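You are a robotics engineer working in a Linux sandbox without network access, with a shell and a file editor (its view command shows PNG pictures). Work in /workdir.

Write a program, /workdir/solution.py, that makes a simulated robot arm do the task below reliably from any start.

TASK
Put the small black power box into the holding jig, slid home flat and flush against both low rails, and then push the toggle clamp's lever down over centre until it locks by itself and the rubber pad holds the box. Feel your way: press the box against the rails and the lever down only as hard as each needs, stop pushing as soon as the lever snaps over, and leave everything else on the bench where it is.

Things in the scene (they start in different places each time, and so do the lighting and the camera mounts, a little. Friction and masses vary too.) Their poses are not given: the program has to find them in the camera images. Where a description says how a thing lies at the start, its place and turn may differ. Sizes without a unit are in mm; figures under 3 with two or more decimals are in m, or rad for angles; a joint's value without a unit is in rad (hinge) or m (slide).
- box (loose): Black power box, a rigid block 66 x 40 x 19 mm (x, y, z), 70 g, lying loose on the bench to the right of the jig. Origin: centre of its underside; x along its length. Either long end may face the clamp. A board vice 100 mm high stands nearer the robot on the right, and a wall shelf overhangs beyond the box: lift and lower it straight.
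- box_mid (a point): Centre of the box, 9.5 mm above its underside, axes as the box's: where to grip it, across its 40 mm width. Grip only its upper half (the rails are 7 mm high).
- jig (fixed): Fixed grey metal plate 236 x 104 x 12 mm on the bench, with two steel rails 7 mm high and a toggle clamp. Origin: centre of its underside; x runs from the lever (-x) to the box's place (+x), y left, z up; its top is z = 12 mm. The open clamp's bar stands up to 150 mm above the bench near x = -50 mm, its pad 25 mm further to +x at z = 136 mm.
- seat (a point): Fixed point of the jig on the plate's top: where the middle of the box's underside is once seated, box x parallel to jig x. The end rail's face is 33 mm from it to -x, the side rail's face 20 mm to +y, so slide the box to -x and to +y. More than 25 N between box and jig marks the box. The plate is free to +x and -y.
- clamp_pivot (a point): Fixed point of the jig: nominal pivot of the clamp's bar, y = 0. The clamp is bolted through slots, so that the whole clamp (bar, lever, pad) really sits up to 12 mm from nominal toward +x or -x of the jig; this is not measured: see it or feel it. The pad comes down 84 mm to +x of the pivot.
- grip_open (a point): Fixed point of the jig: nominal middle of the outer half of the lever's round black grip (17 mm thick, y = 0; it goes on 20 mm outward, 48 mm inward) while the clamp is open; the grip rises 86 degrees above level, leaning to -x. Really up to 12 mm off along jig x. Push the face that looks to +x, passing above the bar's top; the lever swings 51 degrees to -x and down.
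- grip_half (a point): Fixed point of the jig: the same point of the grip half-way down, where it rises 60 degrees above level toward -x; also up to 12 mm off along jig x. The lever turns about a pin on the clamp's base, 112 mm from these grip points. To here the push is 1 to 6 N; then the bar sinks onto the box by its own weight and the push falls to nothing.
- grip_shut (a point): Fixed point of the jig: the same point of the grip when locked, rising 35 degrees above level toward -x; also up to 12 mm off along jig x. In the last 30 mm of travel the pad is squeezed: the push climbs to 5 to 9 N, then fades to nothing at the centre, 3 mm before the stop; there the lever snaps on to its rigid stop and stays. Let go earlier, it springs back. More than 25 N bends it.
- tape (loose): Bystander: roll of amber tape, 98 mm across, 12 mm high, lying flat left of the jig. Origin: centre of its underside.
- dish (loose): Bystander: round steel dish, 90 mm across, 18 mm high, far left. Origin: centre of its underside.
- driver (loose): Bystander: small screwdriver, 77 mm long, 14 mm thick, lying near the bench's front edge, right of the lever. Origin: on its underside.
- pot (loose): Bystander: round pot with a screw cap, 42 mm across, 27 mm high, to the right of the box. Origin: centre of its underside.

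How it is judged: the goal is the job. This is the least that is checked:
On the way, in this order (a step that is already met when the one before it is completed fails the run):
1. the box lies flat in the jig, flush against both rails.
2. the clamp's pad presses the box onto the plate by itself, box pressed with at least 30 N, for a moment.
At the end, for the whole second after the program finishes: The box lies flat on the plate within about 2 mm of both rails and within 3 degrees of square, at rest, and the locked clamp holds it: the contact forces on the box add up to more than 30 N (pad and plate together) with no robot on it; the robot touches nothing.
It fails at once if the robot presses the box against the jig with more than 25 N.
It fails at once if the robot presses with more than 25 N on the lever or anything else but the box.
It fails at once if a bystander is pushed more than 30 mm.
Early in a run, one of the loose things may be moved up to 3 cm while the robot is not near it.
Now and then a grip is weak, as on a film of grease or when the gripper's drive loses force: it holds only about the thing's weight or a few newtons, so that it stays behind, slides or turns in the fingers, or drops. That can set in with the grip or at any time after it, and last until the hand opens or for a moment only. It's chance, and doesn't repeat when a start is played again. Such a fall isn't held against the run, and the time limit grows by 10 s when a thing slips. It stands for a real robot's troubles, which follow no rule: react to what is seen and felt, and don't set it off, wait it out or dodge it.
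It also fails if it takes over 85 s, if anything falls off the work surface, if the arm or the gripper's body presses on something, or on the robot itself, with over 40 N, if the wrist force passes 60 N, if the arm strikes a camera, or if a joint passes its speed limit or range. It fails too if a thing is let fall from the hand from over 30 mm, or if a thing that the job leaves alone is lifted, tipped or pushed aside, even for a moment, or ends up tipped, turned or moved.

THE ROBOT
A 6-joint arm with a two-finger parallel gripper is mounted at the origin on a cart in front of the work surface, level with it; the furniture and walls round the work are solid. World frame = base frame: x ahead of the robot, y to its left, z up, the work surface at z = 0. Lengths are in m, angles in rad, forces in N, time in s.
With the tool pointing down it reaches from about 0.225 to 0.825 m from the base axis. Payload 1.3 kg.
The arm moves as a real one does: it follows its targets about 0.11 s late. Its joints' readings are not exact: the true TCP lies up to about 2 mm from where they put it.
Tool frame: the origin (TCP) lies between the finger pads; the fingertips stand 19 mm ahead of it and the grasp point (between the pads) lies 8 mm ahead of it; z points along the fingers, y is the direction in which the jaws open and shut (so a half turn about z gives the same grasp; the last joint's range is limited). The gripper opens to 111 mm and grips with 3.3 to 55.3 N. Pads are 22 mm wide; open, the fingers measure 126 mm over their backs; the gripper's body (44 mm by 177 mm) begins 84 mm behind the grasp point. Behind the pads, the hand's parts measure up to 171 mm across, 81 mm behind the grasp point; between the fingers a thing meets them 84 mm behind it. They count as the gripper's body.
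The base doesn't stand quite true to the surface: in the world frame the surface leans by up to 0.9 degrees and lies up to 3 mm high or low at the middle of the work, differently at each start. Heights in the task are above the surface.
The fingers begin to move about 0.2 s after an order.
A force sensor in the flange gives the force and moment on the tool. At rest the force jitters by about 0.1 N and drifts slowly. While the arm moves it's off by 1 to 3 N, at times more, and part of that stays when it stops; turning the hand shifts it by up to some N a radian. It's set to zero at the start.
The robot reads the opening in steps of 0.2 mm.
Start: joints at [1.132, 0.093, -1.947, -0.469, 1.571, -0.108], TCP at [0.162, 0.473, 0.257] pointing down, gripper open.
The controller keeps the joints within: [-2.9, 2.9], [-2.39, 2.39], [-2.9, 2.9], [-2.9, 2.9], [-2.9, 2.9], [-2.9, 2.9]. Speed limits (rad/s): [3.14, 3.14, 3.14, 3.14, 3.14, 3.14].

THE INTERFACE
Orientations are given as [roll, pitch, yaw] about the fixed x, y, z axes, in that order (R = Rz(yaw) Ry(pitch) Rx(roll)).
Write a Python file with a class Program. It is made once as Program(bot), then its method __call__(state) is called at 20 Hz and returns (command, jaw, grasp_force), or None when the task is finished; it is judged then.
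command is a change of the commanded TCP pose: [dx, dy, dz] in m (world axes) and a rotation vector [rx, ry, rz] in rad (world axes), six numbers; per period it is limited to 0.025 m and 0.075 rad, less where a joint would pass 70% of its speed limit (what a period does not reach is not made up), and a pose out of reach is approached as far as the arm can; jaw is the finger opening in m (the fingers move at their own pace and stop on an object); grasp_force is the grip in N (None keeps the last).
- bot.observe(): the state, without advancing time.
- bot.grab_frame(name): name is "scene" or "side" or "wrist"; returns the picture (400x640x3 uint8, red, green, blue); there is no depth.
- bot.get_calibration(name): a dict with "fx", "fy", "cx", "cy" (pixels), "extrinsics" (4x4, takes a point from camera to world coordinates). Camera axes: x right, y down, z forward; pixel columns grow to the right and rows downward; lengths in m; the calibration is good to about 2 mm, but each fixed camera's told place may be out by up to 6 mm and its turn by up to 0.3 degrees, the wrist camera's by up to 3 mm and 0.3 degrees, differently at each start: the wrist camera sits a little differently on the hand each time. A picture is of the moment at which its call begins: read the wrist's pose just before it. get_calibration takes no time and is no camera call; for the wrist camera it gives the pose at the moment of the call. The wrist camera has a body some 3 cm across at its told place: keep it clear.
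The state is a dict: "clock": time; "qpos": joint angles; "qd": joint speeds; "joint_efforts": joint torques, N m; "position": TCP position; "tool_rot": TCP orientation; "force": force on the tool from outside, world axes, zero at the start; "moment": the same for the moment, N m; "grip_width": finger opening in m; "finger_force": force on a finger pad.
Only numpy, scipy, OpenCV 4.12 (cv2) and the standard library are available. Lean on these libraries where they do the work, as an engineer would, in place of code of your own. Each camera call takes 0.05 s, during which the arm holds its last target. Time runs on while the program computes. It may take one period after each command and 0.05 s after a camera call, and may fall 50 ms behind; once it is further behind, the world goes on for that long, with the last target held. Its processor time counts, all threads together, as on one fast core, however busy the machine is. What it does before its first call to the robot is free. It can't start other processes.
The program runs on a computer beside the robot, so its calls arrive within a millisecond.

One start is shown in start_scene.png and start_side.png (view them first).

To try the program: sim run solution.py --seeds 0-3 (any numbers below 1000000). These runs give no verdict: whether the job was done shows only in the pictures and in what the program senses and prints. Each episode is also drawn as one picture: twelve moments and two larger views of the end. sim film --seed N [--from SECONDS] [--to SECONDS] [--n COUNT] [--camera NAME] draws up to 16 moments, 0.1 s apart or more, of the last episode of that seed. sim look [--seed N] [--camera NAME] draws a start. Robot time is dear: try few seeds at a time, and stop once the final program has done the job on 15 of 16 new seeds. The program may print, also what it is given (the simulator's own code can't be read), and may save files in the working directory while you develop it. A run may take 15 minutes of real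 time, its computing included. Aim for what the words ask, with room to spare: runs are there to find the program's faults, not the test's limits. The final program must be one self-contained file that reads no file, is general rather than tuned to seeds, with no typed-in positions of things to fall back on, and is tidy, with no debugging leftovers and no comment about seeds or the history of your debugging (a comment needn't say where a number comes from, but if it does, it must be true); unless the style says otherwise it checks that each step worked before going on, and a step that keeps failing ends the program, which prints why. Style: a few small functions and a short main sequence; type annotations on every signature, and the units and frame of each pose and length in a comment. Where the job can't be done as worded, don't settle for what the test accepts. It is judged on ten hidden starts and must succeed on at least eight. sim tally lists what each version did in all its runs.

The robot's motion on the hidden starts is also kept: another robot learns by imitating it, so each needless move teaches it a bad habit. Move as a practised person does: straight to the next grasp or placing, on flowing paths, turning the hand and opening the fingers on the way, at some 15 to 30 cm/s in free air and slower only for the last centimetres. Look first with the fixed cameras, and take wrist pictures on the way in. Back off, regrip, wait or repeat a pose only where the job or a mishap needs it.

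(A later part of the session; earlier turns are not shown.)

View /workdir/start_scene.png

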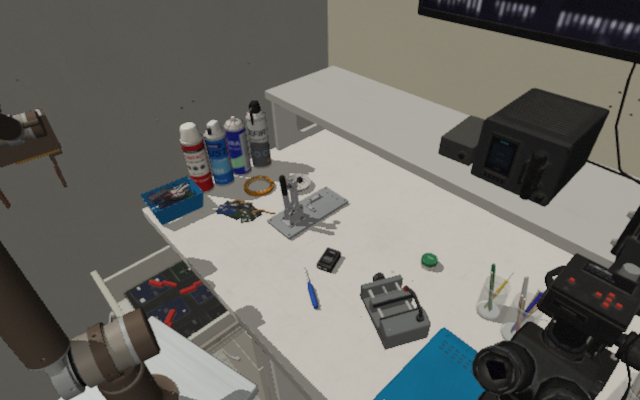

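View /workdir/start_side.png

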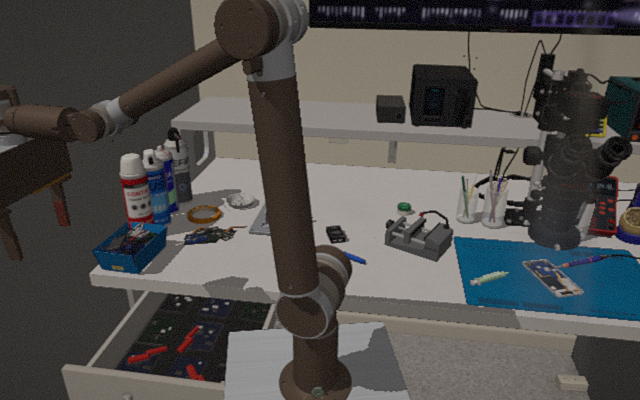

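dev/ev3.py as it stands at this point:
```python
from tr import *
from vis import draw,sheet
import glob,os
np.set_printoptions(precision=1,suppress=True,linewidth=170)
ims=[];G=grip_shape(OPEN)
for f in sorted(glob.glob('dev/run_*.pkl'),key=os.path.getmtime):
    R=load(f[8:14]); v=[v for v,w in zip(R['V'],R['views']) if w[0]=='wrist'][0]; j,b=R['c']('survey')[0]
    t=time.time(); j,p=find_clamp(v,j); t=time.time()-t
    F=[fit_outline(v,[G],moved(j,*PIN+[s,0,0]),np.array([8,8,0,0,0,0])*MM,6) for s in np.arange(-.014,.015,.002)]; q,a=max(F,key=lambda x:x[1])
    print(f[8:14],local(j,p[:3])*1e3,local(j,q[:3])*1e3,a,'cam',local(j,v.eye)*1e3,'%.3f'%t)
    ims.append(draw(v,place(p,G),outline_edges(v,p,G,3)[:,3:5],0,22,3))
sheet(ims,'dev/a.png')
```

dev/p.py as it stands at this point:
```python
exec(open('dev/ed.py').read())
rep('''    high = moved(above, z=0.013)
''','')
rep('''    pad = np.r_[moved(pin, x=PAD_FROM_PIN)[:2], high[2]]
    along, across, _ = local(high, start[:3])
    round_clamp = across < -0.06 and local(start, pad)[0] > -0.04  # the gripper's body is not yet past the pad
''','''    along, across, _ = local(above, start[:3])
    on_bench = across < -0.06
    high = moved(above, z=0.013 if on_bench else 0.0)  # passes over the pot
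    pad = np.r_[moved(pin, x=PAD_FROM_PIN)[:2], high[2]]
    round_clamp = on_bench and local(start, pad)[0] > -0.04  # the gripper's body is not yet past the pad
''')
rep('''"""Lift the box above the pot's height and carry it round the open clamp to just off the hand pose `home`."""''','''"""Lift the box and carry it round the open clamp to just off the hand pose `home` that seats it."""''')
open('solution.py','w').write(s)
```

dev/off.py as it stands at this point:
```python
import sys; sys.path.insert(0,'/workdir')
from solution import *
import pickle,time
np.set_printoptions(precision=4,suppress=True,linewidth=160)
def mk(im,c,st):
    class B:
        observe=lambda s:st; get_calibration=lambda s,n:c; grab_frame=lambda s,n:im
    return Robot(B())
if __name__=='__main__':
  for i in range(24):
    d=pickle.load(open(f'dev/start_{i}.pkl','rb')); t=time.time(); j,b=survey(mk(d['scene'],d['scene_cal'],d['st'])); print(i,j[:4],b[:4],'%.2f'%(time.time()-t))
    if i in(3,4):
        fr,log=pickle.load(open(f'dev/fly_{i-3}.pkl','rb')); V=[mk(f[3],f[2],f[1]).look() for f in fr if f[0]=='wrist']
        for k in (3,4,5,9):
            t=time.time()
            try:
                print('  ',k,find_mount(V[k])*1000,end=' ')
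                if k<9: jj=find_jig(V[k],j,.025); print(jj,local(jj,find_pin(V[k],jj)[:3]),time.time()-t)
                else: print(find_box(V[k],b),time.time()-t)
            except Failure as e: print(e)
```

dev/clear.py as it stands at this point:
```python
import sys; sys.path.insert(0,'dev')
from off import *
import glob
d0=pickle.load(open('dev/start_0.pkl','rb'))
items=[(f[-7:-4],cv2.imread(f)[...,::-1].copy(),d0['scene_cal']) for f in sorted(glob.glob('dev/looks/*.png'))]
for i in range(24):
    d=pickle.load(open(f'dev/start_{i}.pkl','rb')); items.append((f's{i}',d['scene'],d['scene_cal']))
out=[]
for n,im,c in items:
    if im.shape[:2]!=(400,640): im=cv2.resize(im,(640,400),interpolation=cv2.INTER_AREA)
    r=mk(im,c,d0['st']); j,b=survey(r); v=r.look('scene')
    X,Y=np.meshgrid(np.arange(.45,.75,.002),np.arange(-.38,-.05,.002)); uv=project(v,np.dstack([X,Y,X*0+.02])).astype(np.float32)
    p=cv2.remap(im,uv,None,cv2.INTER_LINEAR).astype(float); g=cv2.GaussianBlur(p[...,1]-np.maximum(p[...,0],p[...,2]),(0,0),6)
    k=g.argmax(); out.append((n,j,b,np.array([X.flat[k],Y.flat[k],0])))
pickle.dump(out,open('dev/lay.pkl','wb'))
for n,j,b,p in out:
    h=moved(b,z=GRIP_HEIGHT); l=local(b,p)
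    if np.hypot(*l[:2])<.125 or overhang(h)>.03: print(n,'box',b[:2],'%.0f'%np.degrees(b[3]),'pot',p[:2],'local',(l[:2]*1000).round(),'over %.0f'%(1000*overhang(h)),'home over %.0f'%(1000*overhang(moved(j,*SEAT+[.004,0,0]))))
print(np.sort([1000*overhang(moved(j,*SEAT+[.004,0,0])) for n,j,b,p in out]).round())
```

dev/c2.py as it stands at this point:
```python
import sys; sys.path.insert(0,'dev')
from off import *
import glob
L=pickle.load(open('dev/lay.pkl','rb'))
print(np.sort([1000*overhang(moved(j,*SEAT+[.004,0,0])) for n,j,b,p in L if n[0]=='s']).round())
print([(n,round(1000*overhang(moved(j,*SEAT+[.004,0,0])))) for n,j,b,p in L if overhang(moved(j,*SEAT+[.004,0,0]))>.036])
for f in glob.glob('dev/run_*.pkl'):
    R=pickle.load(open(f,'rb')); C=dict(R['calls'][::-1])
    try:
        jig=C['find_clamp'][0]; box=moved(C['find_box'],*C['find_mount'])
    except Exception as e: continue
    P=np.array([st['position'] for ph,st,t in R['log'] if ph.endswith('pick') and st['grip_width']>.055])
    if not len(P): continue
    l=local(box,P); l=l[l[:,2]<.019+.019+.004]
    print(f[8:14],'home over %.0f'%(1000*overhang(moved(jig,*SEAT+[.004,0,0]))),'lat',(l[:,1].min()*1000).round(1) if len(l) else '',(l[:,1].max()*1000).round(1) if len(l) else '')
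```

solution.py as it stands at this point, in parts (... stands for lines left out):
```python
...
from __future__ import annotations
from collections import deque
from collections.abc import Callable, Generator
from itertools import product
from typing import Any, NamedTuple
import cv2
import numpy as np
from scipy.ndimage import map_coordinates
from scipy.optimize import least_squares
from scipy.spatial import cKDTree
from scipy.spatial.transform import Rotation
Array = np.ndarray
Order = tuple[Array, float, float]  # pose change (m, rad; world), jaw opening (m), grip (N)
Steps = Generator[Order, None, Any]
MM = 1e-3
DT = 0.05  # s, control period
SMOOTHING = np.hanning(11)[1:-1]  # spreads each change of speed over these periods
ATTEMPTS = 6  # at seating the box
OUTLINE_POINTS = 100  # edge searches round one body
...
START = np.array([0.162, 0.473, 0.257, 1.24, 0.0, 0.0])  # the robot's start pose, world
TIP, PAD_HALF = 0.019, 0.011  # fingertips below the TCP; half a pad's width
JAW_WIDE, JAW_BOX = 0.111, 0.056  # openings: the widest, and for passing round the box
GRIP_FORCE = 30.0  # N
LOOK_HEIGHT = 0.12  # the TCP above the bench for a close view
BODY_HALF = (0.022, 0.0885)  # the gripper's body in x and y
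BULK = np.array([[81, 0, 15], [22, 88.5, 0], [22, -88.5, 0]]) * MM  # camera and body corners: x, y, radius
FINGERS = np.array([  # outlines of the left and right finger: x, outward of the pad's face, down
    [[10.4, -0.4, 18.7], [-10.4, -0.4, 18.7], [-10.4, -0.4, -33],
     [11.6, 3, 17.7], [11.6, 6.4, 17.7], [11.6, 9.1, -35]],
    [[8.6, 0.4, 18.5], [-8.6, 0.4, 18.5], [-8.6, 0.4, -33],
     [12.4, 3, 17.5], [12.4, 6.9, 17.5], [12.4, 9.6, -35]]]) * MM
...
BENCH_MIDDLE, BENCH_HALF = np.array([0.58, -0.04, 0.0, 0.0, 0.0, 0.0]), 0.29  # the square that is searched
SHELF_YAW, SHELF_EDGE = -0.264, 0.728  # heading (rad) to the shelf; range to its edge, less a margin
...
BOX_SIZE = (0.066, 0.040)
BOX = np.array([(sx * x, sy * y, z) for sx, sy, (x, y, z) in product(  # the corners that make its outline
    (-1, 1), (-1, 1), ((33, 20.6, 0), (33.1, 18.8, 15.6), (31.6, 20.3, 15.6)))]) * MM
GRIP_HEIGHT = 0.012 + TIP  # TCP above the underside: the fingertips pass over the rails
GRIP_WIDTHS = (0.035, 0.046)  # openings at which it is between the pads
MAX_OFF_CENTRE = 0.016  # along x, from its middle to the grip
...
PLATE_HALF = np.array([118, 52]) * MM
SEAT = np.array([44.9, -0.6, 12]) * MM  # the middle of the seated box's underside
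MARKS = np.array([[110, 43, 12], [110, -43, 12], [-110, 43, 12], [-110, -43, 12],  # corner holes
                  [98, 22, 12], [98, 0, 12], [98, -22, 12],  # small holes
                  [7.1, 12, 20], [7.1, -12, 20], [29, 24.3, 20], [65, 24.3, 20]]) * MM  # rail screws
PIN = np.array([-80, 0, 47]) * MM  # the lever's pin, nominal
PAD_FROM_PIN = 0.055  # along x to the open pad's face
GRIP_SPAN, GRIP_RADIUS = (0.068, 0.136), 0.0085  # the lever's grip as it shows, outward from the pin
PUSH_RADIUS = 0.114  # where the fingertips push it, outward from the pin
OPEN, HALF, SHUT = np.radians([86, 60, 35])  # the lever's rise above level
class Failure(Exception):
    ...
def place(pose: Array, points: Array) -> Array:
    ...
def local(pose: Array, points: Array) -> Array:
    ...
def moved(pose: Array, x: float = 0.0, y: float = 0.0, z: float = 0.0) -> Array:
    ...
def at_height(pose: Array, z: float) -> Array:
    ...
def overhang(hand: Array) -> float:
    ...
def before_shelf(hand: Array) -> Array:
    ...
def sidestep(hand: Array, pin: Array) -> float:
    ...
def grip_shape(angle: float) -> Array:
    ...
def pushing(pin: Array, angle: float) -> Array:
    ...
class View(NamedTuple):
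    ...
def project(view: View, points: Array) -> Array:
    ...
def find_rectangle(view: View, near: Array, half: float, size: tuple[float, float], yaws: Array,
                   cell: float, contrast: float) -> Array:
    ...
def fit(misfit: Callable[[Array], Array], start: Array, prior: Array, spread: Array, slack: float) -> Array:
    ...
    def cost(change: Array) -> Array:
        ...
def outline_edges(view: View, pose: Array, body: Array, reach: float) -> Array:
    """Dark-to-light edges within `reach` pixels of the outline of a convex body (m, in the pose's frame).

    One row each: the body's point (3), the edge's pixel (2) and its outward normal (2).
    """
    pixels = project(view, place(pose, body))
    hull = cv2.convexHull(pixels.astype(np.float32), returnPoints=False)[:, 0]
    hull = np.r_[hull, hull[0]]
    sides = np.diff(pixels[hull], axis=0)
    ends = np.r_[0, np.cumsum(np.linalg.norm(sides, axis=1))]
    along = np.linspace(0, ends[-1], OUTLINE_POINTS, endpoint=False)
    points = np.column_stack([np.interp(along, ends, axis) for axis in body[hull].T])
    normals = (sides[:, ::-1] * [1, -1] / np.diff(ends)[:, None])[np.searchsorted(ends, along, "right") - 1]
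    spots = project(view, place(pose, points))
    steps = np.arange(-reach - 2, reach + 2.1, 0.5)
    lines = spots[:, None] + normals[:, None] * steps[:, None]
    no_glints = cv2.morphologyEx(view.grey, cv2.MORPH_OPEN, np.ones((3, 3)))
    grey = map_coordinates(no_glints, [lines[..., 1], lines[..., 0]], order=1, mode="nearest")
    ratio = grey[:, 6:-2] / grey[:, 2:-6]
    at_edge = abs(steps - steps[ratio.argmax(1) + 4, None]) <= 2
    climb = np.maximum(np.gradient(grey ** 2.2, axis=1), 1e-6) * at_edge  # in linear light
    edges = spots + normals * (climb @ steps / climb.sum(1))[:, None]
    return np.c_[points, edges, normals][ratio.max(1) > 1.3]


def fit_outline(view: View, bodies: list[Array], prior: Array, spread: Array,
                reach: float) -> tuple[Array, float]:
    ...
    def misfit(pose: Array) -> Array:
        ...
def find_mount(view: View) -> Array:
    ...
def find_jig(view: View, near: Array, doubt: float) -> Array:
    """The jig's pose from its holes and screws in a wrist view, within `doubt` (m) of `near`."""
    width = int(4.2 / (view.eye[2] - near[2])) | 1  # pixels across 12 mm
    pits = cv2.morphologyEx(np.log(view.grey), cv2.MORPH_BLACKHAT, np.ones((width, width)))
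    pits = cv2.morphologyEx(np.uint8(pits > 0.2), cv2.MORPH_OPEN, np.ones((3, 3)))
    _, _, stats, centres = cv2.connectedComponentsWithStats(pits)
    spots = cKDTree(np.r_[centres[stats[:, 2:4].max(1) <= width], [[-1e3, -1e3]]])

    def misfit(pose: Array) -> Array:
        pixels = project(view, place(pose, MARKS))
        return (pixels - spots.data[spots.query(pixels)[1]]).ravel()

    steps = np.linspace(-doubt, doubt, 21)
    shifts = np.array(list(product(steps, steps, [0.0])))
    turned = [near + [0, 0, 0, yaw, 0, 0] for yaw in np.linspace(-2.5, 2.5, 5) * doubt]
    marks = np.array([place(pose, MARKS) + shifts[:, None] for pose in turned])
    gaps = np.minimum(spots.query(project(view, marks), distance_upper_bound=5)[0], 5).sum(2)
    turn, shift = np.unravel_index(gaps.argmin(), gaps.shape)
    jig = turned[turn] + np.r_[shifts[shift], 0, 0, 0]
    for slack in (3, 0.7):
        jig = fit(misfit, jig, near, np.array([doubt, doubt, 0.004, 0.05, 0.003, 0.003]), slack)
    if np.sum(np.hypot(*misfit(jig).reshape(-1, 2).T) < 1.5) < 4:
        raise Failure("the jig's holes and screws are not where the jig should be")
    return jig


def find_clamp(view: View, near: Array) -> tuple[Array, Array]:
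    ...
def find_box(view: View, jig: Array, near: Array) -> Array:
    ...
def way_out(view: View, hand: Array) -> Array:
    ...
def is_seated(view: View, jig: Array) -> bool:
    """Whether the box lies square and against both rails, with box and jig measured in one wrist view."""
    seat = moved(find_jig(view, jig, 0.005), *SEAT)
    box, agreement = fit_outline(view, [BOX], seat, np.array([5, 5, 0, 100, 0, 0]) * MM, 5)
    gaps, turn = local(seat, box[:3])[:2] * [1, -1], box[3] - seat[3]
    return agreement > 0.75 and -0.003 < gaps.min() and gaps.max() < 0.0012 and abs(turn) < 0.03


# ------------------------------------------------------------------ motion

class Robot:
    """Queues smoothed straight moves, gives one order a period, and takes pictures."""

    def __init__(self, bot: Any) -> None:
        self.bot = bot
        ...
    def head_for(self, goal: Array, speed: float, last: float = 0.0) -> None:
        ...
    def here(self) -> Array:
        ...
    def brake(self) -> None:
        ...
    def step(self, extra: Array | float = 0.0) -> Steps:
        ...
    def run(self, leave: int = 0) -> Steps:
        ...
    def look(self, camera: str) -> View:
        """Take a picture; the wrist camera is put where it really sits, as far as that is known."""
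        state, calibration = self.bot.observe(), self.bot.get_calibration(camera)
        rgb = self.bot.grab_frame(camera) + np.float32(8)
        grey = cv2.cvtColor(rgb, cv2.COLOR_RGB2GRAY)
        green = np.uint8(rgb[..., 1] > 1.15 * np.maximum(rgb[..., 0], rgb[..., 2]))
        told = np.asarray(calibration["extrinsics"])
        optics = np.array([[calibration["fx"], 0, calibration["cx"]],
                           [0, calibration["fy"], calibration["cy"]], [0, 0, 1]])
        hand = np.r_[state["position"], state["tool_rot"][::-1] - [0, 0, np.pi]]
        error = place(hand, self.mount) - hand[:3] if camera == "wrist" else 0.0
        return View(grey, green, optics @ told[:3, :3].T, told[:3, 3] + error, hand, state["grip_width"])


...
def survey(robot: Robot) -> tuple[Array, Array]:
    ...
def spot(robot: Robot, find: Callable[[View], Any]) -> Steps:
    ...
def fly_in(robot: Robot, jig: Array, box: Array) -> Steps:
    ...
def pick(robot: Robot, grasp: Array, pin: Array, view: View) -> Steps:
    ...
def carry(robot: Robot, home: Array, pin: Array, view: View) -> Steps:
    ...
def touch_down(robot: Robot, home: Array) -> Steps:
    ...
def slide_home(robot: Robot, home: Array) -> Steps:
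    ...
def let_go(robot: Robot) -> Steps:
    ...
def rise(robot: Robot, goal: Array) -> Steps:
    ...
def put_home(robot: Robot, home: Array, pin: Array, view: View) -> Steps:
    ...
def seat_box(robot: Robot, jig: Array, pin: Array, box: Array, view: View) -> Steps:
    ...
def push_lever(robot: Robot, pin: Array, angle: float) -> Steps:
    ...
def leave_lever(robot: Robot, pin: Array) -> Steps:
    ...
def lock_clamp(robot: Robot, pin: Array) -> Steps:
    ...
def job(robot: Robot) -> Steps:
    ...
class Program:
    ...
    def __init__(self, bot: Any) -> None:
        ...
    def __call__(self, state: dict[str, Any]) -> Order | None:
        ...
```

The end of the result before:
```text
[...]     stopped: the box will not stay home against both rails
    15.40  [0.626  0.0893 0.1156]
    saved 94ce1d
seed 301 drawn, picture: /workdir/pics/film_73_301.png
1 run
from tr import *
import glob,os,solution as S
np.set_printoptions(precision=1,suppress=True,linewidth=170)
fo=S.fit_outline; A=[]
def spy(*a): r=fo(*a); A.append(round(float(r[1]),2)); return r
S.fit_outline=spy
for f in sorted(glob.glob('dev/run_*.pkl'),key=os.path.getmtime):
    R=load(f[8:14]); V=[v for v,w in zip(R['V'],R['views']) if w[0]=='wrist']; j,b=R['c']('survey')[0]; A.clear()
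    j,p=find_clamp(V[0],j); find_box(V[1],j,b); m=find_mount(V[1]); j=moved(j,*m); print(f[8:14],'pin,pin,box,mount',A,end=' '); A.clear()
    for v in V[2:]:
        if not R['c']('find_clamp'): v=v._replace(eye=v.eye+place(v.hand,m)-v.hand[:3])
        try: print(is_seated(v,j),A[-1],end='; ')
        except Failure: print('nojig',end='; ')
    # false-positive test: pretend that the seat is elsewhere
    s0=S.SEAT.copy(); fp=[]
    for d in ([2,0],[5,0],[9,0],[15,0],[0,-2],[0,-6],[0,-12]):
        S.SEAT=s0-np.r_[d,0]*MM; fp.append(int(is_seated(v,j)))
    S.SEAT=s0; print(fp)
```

```bash
cd /workdir && cat dev/tr.py | head -20; cat > dev/ev3.py <<'E'
import sys; sys.path.insert(0,'/workdir')
from solution import *
import solution as S, pickle,glob,os
np.set_printoptions(precision=2,suppress=True,linewidth=170)
def runs():
    for f in sorted(glob.glob('dev/run_*.pkl'),key=os.path.getmtime):
        R=pickle.load(open(f,'rb'))
        V=[(t,View(*(v if len(v)==6 else (v[0],v[0]*0)+tuple(v[1:])))) for c,t,v in R['views'] if c=='wrist']
        j,b=[r for n,r in R['calls'] if n=='survey'][0]
        try: j,p=find_clamp(V[0][1],j)
        except Failure: continue
        m=find_mount(V[1][1]); j=moved(j,*m); v=V[-1][1]
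        if not [r for n,r in R['calls'] if n=='find_clamp']: v=v._replace(eye=v.eye+place(v.hand,m)-v.hand[:3])
        yield f[8:14],j,v
if __name__=='__main__':
  for n,j,v in runs():
    try: jj=find_jig(v,j,.005)
    except Failure: print(n,'nojig'); continue
    seat=moved(jj,*SEAT); box,a=fit_outline(v,[BOX],seat,np.array([5,5,0,100,0,0])*MM,5)
    print(n,local(seat,box[:3])[:2]*[1e3,-1e3],'%.3f %.2f'%(box[3]-seat[3],a),'djig',(local(j,jj[:3])*1e3),(jj-j)[3:]*1e3)
    if n=='94ce1d':
        im=cv2.cvtColor(cv2.resize(np.uint8(np.clip(v.grey,0,255)),None,fx=5,fy=5,interpolation=cv2.INTER_CUBIC),cv2.COLOR_GRAY2BGR)
        for e in outline_edges(v,box,BOX,2): cv2.circle(im,tuple(np.int32(e[3:5]*5+2)),2,(0,0,255),-1); cv2.circle(im,tuple(np.int32(project(v,place(box,e[:3]))*5+2)),1,(0,255,0),-1)
        for p in project(v,place(jj,MARKS)): cv2.circle(im,tuple(np.int32(p*5+2)),3,(0,255,255),-1)
        c=np.int32(project(v,seat[:3])*5); cv2.imwrite('dev/v.png',im[max(c[1]-650,0):c[1]+450,c[0]-500:c[0]+500])
E
python3 dev/ev3.py
```

View /workdir/dev/v.png

```text
from off import *
def load(n):
    R=pickle.load(open(f'dev/run_{n}.pkl','rb')); R['V']=[View(*v[2]) for v in R['views']]; R['c']=lambda k:[r for n,r in R['calls'] if n==k]; return R
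if __name__=='__main__':
    R=load(sys.argv[1]); m=R['c']('find_mount')[0]; jig,pin=[moved(p,*m) for p in R['c']('find_clamp')[0]]
    np.set_printoptions(precision=1,suppress=True,floatmode='fixed')
    for ph,st,t in R['log']:
        if not any(k in ph for k in sys.argv[2:]): continue
        f=local(jig,st['force']+jig[:3]); p=local(jig,st['position'])*1e3
        if 'lever' in ph:
            q=local(pin,st['position'])-[PAD_HALF,0,TIP]; a=np.arctan2(q[2],-q[0])-np.arcsin(GRIP_RADIUS/np.hypot(q[0],q[2]))
            if a>1.62: continue
            print('%.2f'%st['clock'],p,'ang %.1f togo %.1f'%(np.degrees(a),(a-SHUT)*115),f,'n %.1f t %.1f'%(f@[np.sin(a),0,np.cos(a)],f@[-np.cos(a),0,np.sin(a)]),(st['position']-t[:3])*1e3)
        else: print('%.2f'%st['clock'],ph[-6:],p,local(jig,t[:3])*1e3,f,'%.1f %.1f'%(st['grip_width']*1e3,st['finger_force']),(st['tool_rot']-[np.pi*np.sign(st['tool_rot'][0]),0,jig[3]])*1e3)
1a69d9 [0.12 0.08] 0.002 0.91 djig [ 1.07 -0.12  0.21] [-4.87  0.13 -0.12]
a6d2a2 [0.11 0.1 ] -0.004 0.89 djig [ 0.93 -0.1   1.81] [-0.49 -0.66 -0.14]
850e5b [0.72 0.12] 0.001 0.92 djig [ 0.59 -0.25  1.57] [-0.25  1.64  0.04]
756e94 [0.82 0.18] -0.002 0.93 djig [0.64 0.95 0.98] [0.38 1.15 0.2 ]
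8cfce7 [0.49 0.09] 0.001 0.91 djig [0.44 0.86 0.95] [-1.54  1.26 -0.37]
1486a9 [-0.29  0.18] -0.001 0.93 djig [ 0.82  0.03 -0.46] [ 0.06 -2.15  0.14]
906780 [-0.09  0.04] 0.000 0.86 djig [ 0.68 -0.46  1.36] [ 0.28  0.1  -0.2 ]
f1ccc8 [-0.25 -0.11] -0.002 0.92 djig [0.01 2.24 2.93] [ 0.24 -0.16 -0.39]
6a65d1 [0.51 0.04] -0.000 0.90 djig [0.46 0.56 1.63] [-1.27  1.92 -0.09]
cef63d [ 0.16 -0.04] 0.001 0.89 djig [1.03 0.19 1.22] [-0.35  0.89 -0.54]
833ba7 [-0.04  0.16] 0.001 0.89 djig [0.67 1.69 2.92] [-1.56  1.83 -0.14]
141f84 [-0.11  0.22] -0.001 0.94 djig [0.96 0.61 0.39] [ 0.3  -0.01  0.79]
7e23ab [0.28 0.14] -0.003 0.91 djig [-0.64  2.09  2.55] [ 1.38 -0.37  0.55]
cfe1b2 [-0.08 -0.11] -0.001 0.91 djig [ 0.98 -0.28  1.06] [-0.33 -1.01 -0.27]
1ef519 [-0.11 -0.08] -0.001 0.86 djig [ 0.83  0.5  -1.06] [-0.13  0.15 -0.01]
99f0cf [-0.22  0.13] -0.002 0.93 djig [0.36 1.34 1.88] [ 0.67 -1.75 -0.33]
570184 [-0.03  0.19] -0.001 0.94 djig [ 0.44 -0.8   0.71] [-0.94  2.37 -0.19]
b9e554 [ 0.01 -0.  ] 0.000 0.89 djig [ 0.4   0.22 -0.2 ] [ 0.33 -0.7  -0.18]
0c76e7 [0.13 0.12] -0.003 0.87 djig [ 0.85 -0.82  0.85] [ 0.98 -1.07  0.23]
2ae4b8 [0.1  0.03] -0.001 0.91 djig [0.31 0.32 1.  ] [-1.63 -0.64  0.09]
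3afc10 [0.3  0.02] -0.001 0.95 djig [ 1.69 -0.57  2.32] [ 1.68  1.37 -0.29]
480172 [0.48 0.17] -0.000 0.86 djig [1.69 0.92 0.75] [-0.78  0.57 -0.13]
e65258 [0.   0.01] 0.001 0.95 djig [0.87 0.01 0.87] [-0.4   1.04 -0.01]
cf8816 [-0.12  0.14] 0.001 0.93 djig [ 0.22 -0.11  0.77] [-0.7  -0.04 -0.06]
94ce1d [0.4  0.28] -0.004 0.49 djig [ 0.85 -0.17  2.01] [1.05 1.34 0.33]
```

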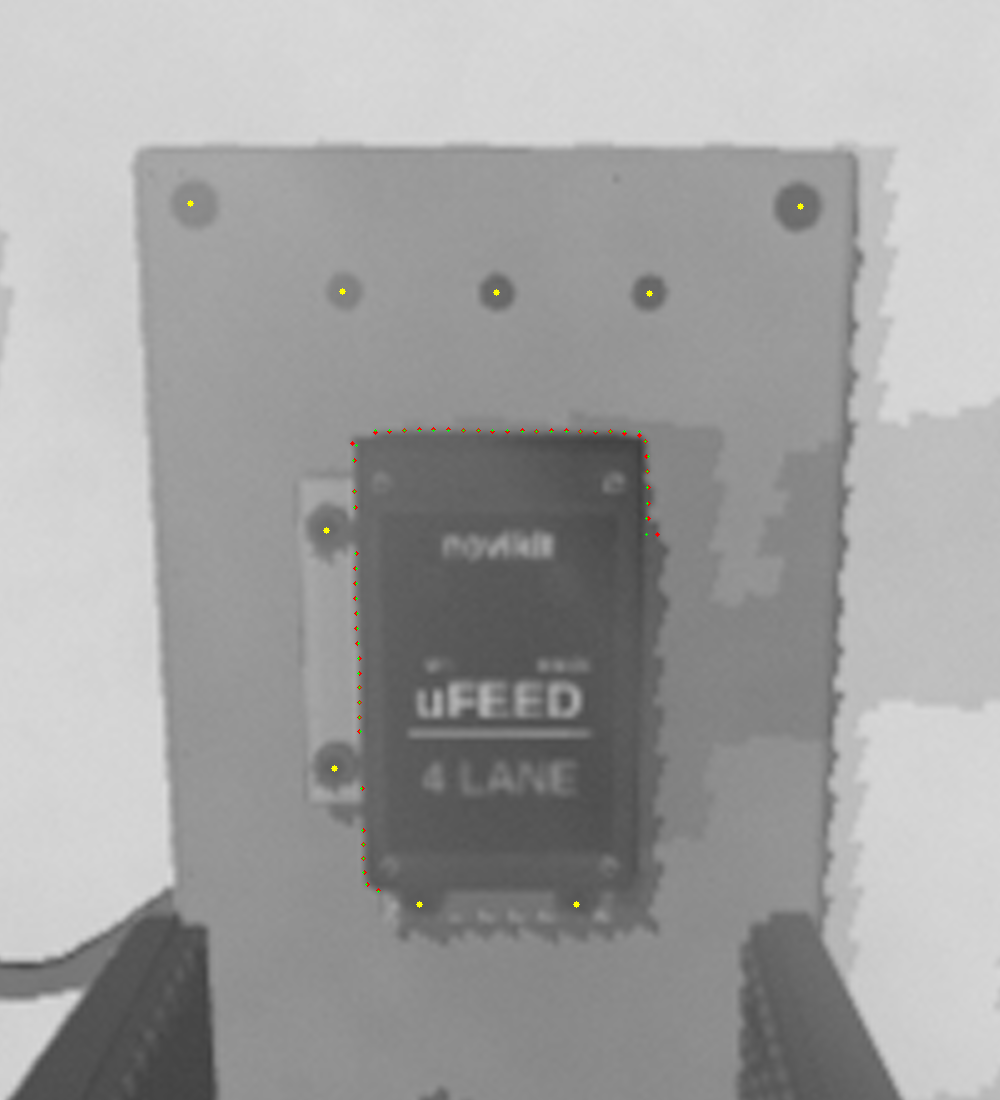

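```bash
cd /workdir && cat > dev/hz.py <<'E'
import sys; sys.path.insert(0,'dev')
from ev3 import *
o=[]
for n,j,v in runs():
    c=np.int32(project(v,place(j,SEAT+[0,0,.019]))); p=v.grey[c[1]-35:c[1]+35,c[0]-20:c[0]+20]
    q=np.int32(project(v,place(j,np.array([.088,0.01,.012]))))
    print(n,np.percentile(v.grey,[1,5,50,95]).round(),'box',np.percentile(p,20).round(),'plate',v.grey[q[1],q[0]].round()); o.append((np.percentile(p,20),v.grey))
o.sort(key=lambda a:-a[0]); ims=[np.uint8(np.clip(g-8,0,255)) for _,g in o[:4]]
cv2.imwrite('dev/v.png',np.vstack([np.hstack(ims[:2]),np.hstack(ims[2:])]))
for i in range(24):
    d=pickle.load(open(f'dev/start_{i}.pkl','rb')); print(i,[np.percentile(cv2.cvtColor(d[k],cv2.COLOR_RGB2GRAY),[1,20,95]) for k in('wrist','scene')])
E
python3 dev/hz.py
```

View /workdir/dev/v.png

```text
1a69d9 [ 41.  45. 200. 202.] box 41.0 plate 144.0
a6d2a2 [ 36.  52. 227. 230.] box 32.0 plate 175.0
850e5b [ 44.  48. 197. 201.] box 35.0 plate 128.0
756e94 [ 36.  40. 204. 206.] box 32.0 plate 152.0
8cfce7 [ 44.  51. 192. 203.] box 64.0 plate 142.0
1486a9 [ 38.  43. 218. 221.] box 32.0 plate 168.0
906780 [ 47.  53. 210. 214.] box 50.0 plate 84.0
f1ccc8 [ 42.  57. 202. 208.] box 41.0 plate 138.0
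6a65d1 [ 48.  54. 215. 219.] box 43.0 plate 162.0
cef63d [ 46.  51. 196. 198.] box 47.0 plate 141.0
833ba7 [ 42.  47. 189. 191.] box 47.0 plate 134.0
141f84 [ 41.  47. 209. 212.] box 41.0 plate 155.0
7e23ab [ 43.  49. 222. 225.] box 34.0 plate 157.0
cfe1b2 [ 52.  55. 204. 211.] box 52.0 plate 135.0
1ef519 [ 38.  43. 218. 222.] box 40.0 plate 152.0
99f0cf [ 36.  47. 215. 218.] box 30.0 plate 76.0
570184 [ 33.  40. 171. 173.] box 34.0 plate 132.0
b9e554 [ 39.  43. 202. 206.] box 42.0 plate 132.0
0c76e7 [ 42.  47. 222. 225.] box 32.0 plate 141.0
2ae4b8 [ 52.  58. 222. 225.] box 48.0 plate 167.0
3afc10 [ 41.  51. 195. 199.] box 40.0 plate 140.0
480172 [ 45.  48. 218. 222.] box 47.0 plate 155.0
e65258 [ 42.  48. 213. 216.] box 34.0 plate 145.0
cf8816 [ 37.  42. 219. 222.] box 31.0 plate 154.0
94ce1d [ 58.  68. 186. 216.] box 87.0 plate 150.0
0 [array([ 45.,  70., 230.]), array([ 13.,  67., 182.])]
1 [array([ 49.,  65., 232.]), array([ 21.,  69., 186.])]
2 [array([ 38.,  66., 232.]), array([ 14.,  51., 187.])]
3 [array([ 44.,  59., 232.]), array([ 13.,  49., 180.])]
4 [array([ 32.,  49., 232.]), array([ 10.,  63., 199.])]
5 [array([ 41.,  57., 232.]), array([ 12.,  66., 189.])]
6 [array([ 37.,  57., 232.]), array([ 14.,  74., 195.])]
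7 [array([ 33.,  51., 232.]), array([ 14.,  60., 199.])]
8 [array([ 48.,  61., 231.]), array([ 17.,  74., 181.])]
9 [array([ 43.,  76., 232.]), array([ 12.,  47., 165.])]
10 [array([ 40.,  63., 231.]), array([ 11.,  65., 201.])]
11 [array([ 35.,  54., 232.]), array([ 25.,  66., 196.])]
12 [array([ 36.,  52., 232.]), array([  7.,  54., 180.])]
13 [array([ 46.,  76., 231.]), array([ 19.,  72., 175.])]
14 [array([ 43.,  62., 232.]), array([  9.,  51., 187.])]
15 [array([ 49.,  66., 232.]), array([ 11.,  55., 176.])]
16 [array([ 42.,  67., 231.]), array([  9.,  46., 191.])]
17 [array([ 39.,  54., 232.]), array([ 14.,  61., 190.])]
18 [array([ 43.,  63., 232.]), array([ 23.,  65., 192.])]
19 [array([ 39.,  59., 232.]), array([ 10.,  46., 169.])]
20 [array([ 52.,  65., 231.]), array([ 15.,  71., 169.])]
21 [array([ 33.,  52., 232.]), array([ 10.,  55., 199.])]
22 [array([ 35.,  53., 232.]), array([ 24.,  60., 186.])]
23 [array([ 43.,  87., 231.]), array([ 22.,  59., 190.])]
```

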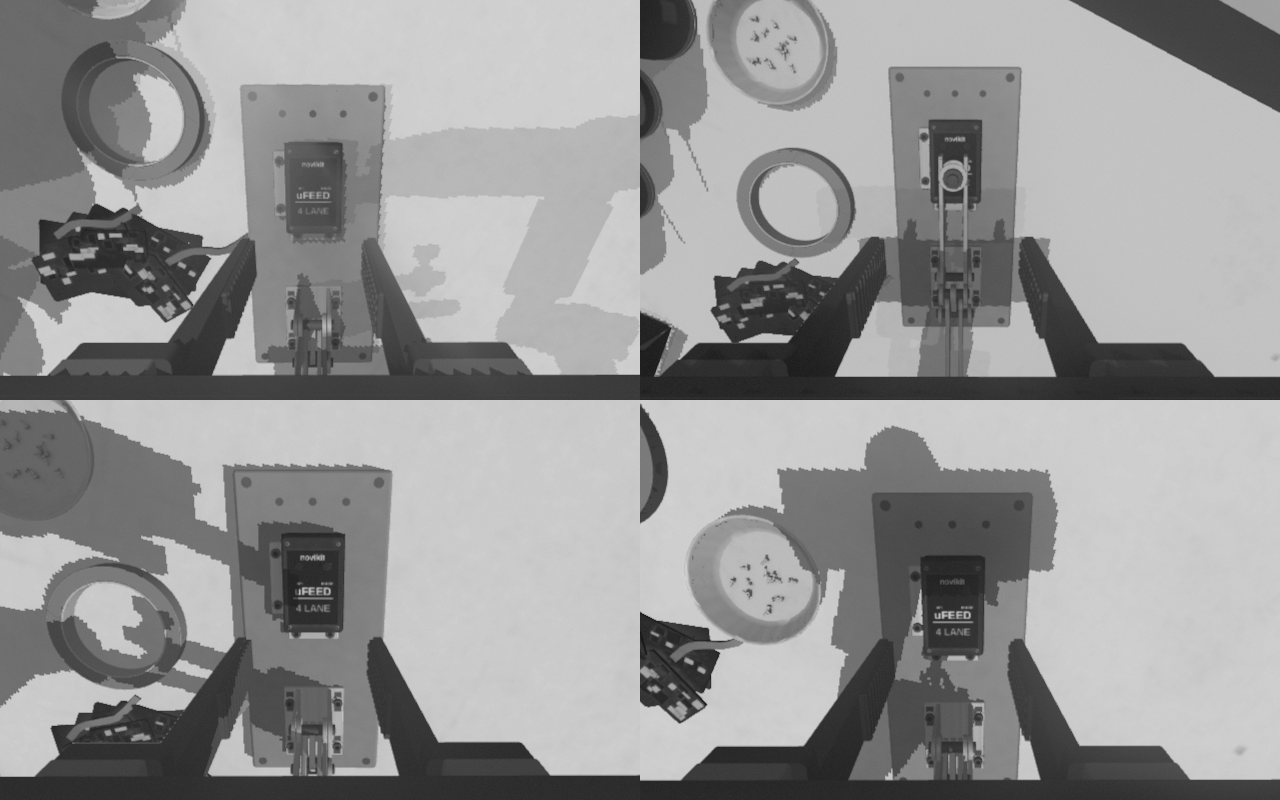

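```bash
cd /workdir && cp solution.py dev/sol_before_haze.py && cat > dev/hz2.py <<'E'
import sys,importlib,pickle,glob,os,time; sys.path[:0]=['/workdir','/workdir/dev']
import numpy as np,cv2
cv2.setNumThreads(1)
S=importlib.import_module(sys.argv[1]); import sol_before_haze as B
from multiprocessing import Pool
def smudge(v,at,a,rng):
    if not a: return v
    c=S.project(v,at)+rng.normal(0,35,2); y,x=np.mgrid[:400,:640]; g=a*np.exp(-((x-c[0])**2+(y-c[1])**2)/2/rng.uniform(70,140)**2)
    lin=(np.maximum(v.grey-8,0)/255)**2.2; o=255*(lin*(1-g)+.6*g)**(1/2.2)+8+rng.normal(0,.8,lin.shape)
    return v._replace(grey=np.float32(o))
def one(f):
    rng=np.random.default_rng(int(f[8:14],16)); R=pickle.load(open(f,'rb')); out=[]
    V=[S.View(*(v if len(v)==6 else (v[0],v[0]*0)+tuple(v[1:]))) for c,t,v in R['views'] if c=='wrist']
    j0,b0=[r for n,r in R['calls'] if n=='survey'][0]
    try: j,p=B.find_clamp(V[0],j0); b=B.find_box(V[1],j,b0)
    except B.Failure: return out
    m=B.find_mount(V[1]); jm=S.moved(j,*m); v=V[-1]
    if not [r for n,r in R['calls'] if n=='find_clamp']: v=v._replace(eye=v.eye+S.place(v.hand,m)-v.hand[:3])
    def T(name,a,fn):
        try: e=fn()
        except S.Failure: e=np.nan
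        out.append((name,a,e,f[8:14]))
    for a in (0,.12,.12,.25,.25):
        for at in (j[:3],p[:3]+[0,0,.1]):
            try: jj,pp=S.find_clamp(smudge(V[0],at,a,rng),j0); e=(np.linalg.norm(S.moved(jj,*S.SEAT)[:3]-S.moved(j,*S.SEAT)[:3])*1e3,np.linalg.norm((pp-p)[:3])*1e3)
            except S.Failure: e=(np.nan,np.nan)
            out+=[('jig',a,e[0],f[8:14]),('pin',a,e[1],f[8:14])]
        w=smudge(V[1],b[:3],a,rng)
        T('box',a,lambda:np.linalg.norm((S.find_box(w,j,b0)-b)[:4]*[1,1,1,.03])*1e3)
        T('mount',a,lambda:np.linalg.norm(S.find_mount(w)-m)*1e3)
        if f[8:14]=='94ce1d' and a: continue
        w=smudge(v,S.moved(jm,*S.SEAT)[:3],a,rng)
        T('notseated',a,lambda:9*(not S.is_seated(w,jm)))
        s0=S.SEAT.copy()
        for d in ([2.2,0],[5,0],[12,0],[0,-2],[0,-8]):
            S.SEAT=s0-np.r_[d,0]*1e-3; T('falsepos',a,lambda:9*S.is_seated(w,jm))
        S.SEAT=s0
    return out
if __name__=='__main__':
    O=sum(Pool(6).map(one,glob.glob('dev/run_*.pkl')),[])
    for n in('jig','pin','box','mount','notseated','falsepos'):
        print(n.ljust(10),end='')
        for a in(0,.12,.25):
            e=np.array([o[2] for o in O if o[:2]==(n,a)],float); print('| a=%.2f n=%d fail %d >2mm %d med %.1f max %.1f '%(a,len(e),np.isnan(e).sum(),(e>2).sum(),np.nanmedian(e),np.nanmax(e)),end='')
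        print()
    print([(o[0],o[1],round(o[2],1),o[3]) for o in O if o[1]<.2 and not o[2]<=2][:25])
E
nproc; export OMP_NUM_THREADS=1 OPENBLAS_NUM_THREADS=1; time python3 dev/hz2.py solution
cat > dev/p.py <<'E'
exec(open('dev/ed.py').read())
rep('''    ratio = grey[:, 6:-2] / grey[:, 2:-6]
''','''    ratio = grey[:, 6:-2] / grey[:, 2:-6]
''')
rep('[ratio.max(1) > 1.3]','[ratio.max(1) > 1.1]')
rep('''    pits = cv2.morphologyEx(np.uint8(pits > 0.2), cv2.MORPH_OPEN, np.ones((3, 3)))
''','''    deep = np.maximum(0.45 * cv2.dilate(pits, np.ones((width, width))), 0.05).clip(max=0.2)  # glare flattens them
    pits = cv2.morphologyEx(np.uint8(pits > deep), cv2.MORPH_OPEN, np.ones((3, 3)))
''')
a=s.index('    seat = moved(find_jig(view, jig, 0.005), *SEAT)'); b=s.index('# ------------------------------------------------------------------ motion')
s=s[:a]+'''    jig = find_jig(view, jig, 0.005)
    seat = moved(jig, *SEAT)
    box = find_box(view, jig, seat)
    gaps, turn = local(seat, box[:3])[:2] * [1, -1], box[3] - seat[3]
    return -0.003 < gaps.min() and gaps.max() < 0.0012 and abs(turn) < 0.03


'''+s[b:]
open('solution.py','w').write(s)
E
python3 dev/p.py; python3 dev/hz2.py solution
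```

```text
4
jig       | a=0.00 n=50 fail 0 >2mm 0 med 0.0 max 0.0 | a=0.12 n=100 fail 4 >2mm 0 med 0.3 max 1.6 | a=0.25 n=100 fail 22 >2mm 4 med 0.4 max 3.0 
pin       | a=0.00 n=50 fail 0 >2mm 0 med 0.0 max 0.0 | a=0.12 n=100 fail 4 >2mm 5 med 0.4 max 2.8 | a=0.25 n=100 fail 22 >2mm 9 med 0.4 max 3.6 
box       | a=0.00 n=25 fail 0 >2mm 0 med 0.0 max 0.0 | a=0.12 n=50 fail 0 >2mm 1 med 0.1 max 2.0 | a=0.25 n=50 fail 5 >2mm 7 med 0.5 max 4.2 
mount     | a=0.00 n=25 fail 0 >2mm 0 med 0.0 max 0.0 | a=0.12 n=50 fail 0 >2mm 0 med 0.1 max 0.4 | a=0.25 n=50 fail 0 >2mm 3 med 0.1 max 4.4 
notseated | a=0.00 n=25 fail 0 >2mm 1 med 0.0 max 9.0 | a=0.12 n=48 fail 2 >2mm 36 med 9.0 max 9.0 | a=0.25 n=48 fail 5 >2mm 42 med 9.0 max 9.0 
falsepos  | a=0.00 n=125 fail 0 >2mm 0 med 0.0 max 0.0 | a=0.12 n=240 fail 10 >2mm 0 med 0.0 max 0.0 | a=0.25 n=240 fail 25 >2mm 0 med 0.0 max 0.0 
[('notseated', 0.12, 9, '141f84'), ('notseated', 0, 9, '94ce1d'), ('notseated', 0.12, 9, 'e65258'), ('notseated', 0.12, 9, 'e65258'), ('notseated', 0.12, 9, '99f0cf'), ('notseated', 0.12, 9, '99f0cf'), ('notseated', 0.12, 9, 'cef63d'), ('notseated', 0.12, 9, 'cef63d'), ('notseated', 0.12, 9, '756e94'), ('notseated', 0.12, 9, '756e94'), ('pin', 0.12, np.float64(2.1), '0c76e7'), ('notseated', 0.12, 9, '0c76e7'), ('pin', 0.12, np.float64(2.0), '0c76e7'), ('pin', 0.12, np.float64(2.0), '0c76e7'), ('notseated', 0.12, 9, '0c76e7'), ('notseated', 0.12, 9, 'f1ccc8'), ('notseated', 0.12, 9, 'f1ccc8'), ('notseated', 0.12, 9, 'cf8816'), ('notseated', 0.12, 9, 'cf8816'), ('notseated', 0.12, 9, '833ba7'), ('pin', 0.12, np.float64(2.8), '833ba7'), ('pin', 0.12, np.float64(2.6), '833ba7'), ('notseated', 0.12, 9, '833ba7'), ('notseated', 0.12, nan, '906780'), ('falsepos', 0.12, nan, '906780')]
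jig       | a=0.00 n=50 fail 0 >2mm 0 med 0.1 max 0.7 | a=0.12 n=100 fail 0 >2mm 0 med 0.2 max 1.0 | a=0.25 n=100 fail 0 >2mm 0 med 0.3 max 1.9 
pin       | a=0.00 n=50 fail 0 >2mm 2 med 0.0 max 2.5 | a=0.12 n=100 fail 0 >2mm 2 med 0.2 max 2.5 | a=0.25 n=100 fail 0 >2mm 4 med 0.3 max 2.4 
box       | a=0.00 n=25 fail 0 >2mm 0 med 0.0 max 0.3 | a=0.12 n=50 fail 0 >2mm 0 med 0.1 max 0.3 | a=0.25 n=50 fail 0 >2mm 2 med 0.1 max 4.1 
mount     | a=0.00 n=25 fail 0 >2mm 0 med 0.1 max 0.9 | a=0.12 n=50 fail 0 >2mm 0 med 0.0 max 0.4 | a=0.25 n=50 fail 0 >2mm 0 med 0.1 max 0.4 
notseated | a=0.00 n=25 fail 0 >2mm 0 med 0.0 max 0.0 | a=0.12 n=48 fail 0 >2mm 0 med 0.0 max 0.0 | a=0.25 n=48 fail 2 >2mm 0 med 0.0 max 0.0 
falsepos  | a=0.00 n=125 fail 0 >2mm 0 med 0.0 max 0.0 | a=0.12 n=240 fail 0 >2mm 0 med 0.0 max 0.0 | a=0.25 n=240 fail 11 >2mm 0 med 0.0 max 0.0 
[('pin', 0, np.float64(2.5), '833ba7'), ('pin', 0, np.float64(2.5), '833ba7'), ('pin', 0.12, np.float64(2.5), '833ba7'), ('pin', 0.12, np.float64(2.4), '833ba7')]

real	0m31.984s
user	1m54.366s
sys	0m3.920s
```

```bash
cd /workdir && sed -i 's/rgb\[..., 1\] > 1.15/rgb[..., 1] > 1.12/' solution.py && cat > dev/hz3.py <<'E'
import sys; sys.path[:0]=['/workdir','/workdir/dev']; sys.argv=[0,'solution']
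from hz2 import *
from off import mk
d0=pickle.load(open('dev/start_0.pkl','rb'))
L={n:(j,b) for n,j,b,p in pickle.load(open('dev/lay.pkl','rb'))}
def go(n):
    if n[0]=='s': d=pickle.load(open(f'dev/start_{n[1:]}.pkl','rb')); im,c=d['scene'],d['scene_cal']
    else: im,c=cv2.imread(f'dev/looks/{n}.png')[...,::-1].copy(),d0['scene_cal']
    if im.shape[:2]!=(400,640): im=cv2.resize(im,(640,400),interpolation=cv2.INTER_AREA)
    r=mk(im,c,d0['st']); v=r.look('scene'); j,b=L[n]; rng=np.random.default_rng(sum(map(ord,n))); o=[]
    for a in(0,.12,.25):
        w=smudge(v,b[:3],a,rng); r.look=lambda _:w; jj,bb=S.survey(r)
        o.append((n,a,np.linalg.norm((jj-j)[:2])*1e3,np.linalg.norm((bb-b)[:2])*1e3,abs(bb[3]-b[3]),bb[:2]))
    return o
O=sum(Pool(4).map(go,list(L)),[])
for a in(0,.12,.25): print(a,[(o[0],round(o[2]),round(o[3]),round(o[4],1),o[5].round(2)) for o in O if o[1]==a and(o[2]>12 or o[3]>25 or o[4]>.6)])
E
export OMP_NUM_THREADS=1 OPENBLAS_NUM_THREADS=1; python3 dev/hz3.py; python3 - <<'E'
import sys; sys.path[:0]=['/workdir','/workdir/dev']
import solution as S, sol_before_haze as B, pickle, numpy as np,cv2
R=pickle.load(open('dev/run_833ba7.pkl','rb')); v=[v for c,t,v in R['views'] if c=='wrist'][0]; v=S.View(v[0],v[0]*0,*v[1:]); j0=R['calls'][0][1][0]
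im=cv2.cvtColor(cv2.resize(np.uint8(np.clip(v.grey,0,255)),None,fx=6,fy=6,interpolation=cv2.INTER_CUBIC),cv2.COLOR_GRAY2BGR)
for M,col in((B,(0,0,255)),(S,(0,255,0))):
    j,p=M.find_clamp(v,j0); print(S.local(j,p[:3])); px=S.project(v,S.place(p,S.grip_shape(S.OPEN)))*6+2.5
    cv2.polylines(im,[cv2.convexHull(np.int32(px))],True,col)
c=np.int32(px.mean(0)); cv2.imwrite('dev/v.png',im[c[1]-350:c[1]+350,c[0]-350:c[0]+350])
E
```

View /workdir/dev/v.png

```text
0 []
0.12 [('270', 0, 218, np.float64(1.0), array([ 0.67, -0.2 ])), ('s8', 0, 350, np.float64(0.5), array([ 0.4 , -0.33]))]
0.25 [('270', 0, 218, np.float64(1.0), array([ 0.67, -0.2 ])), ('s8', 0, 350, np.float64(0.5), array([ 0.4 , -0.33]))]
[-0.07949031 -0.00072403  0.04699573]
[-0.0784288  -0.00301281  0.04700774]
```

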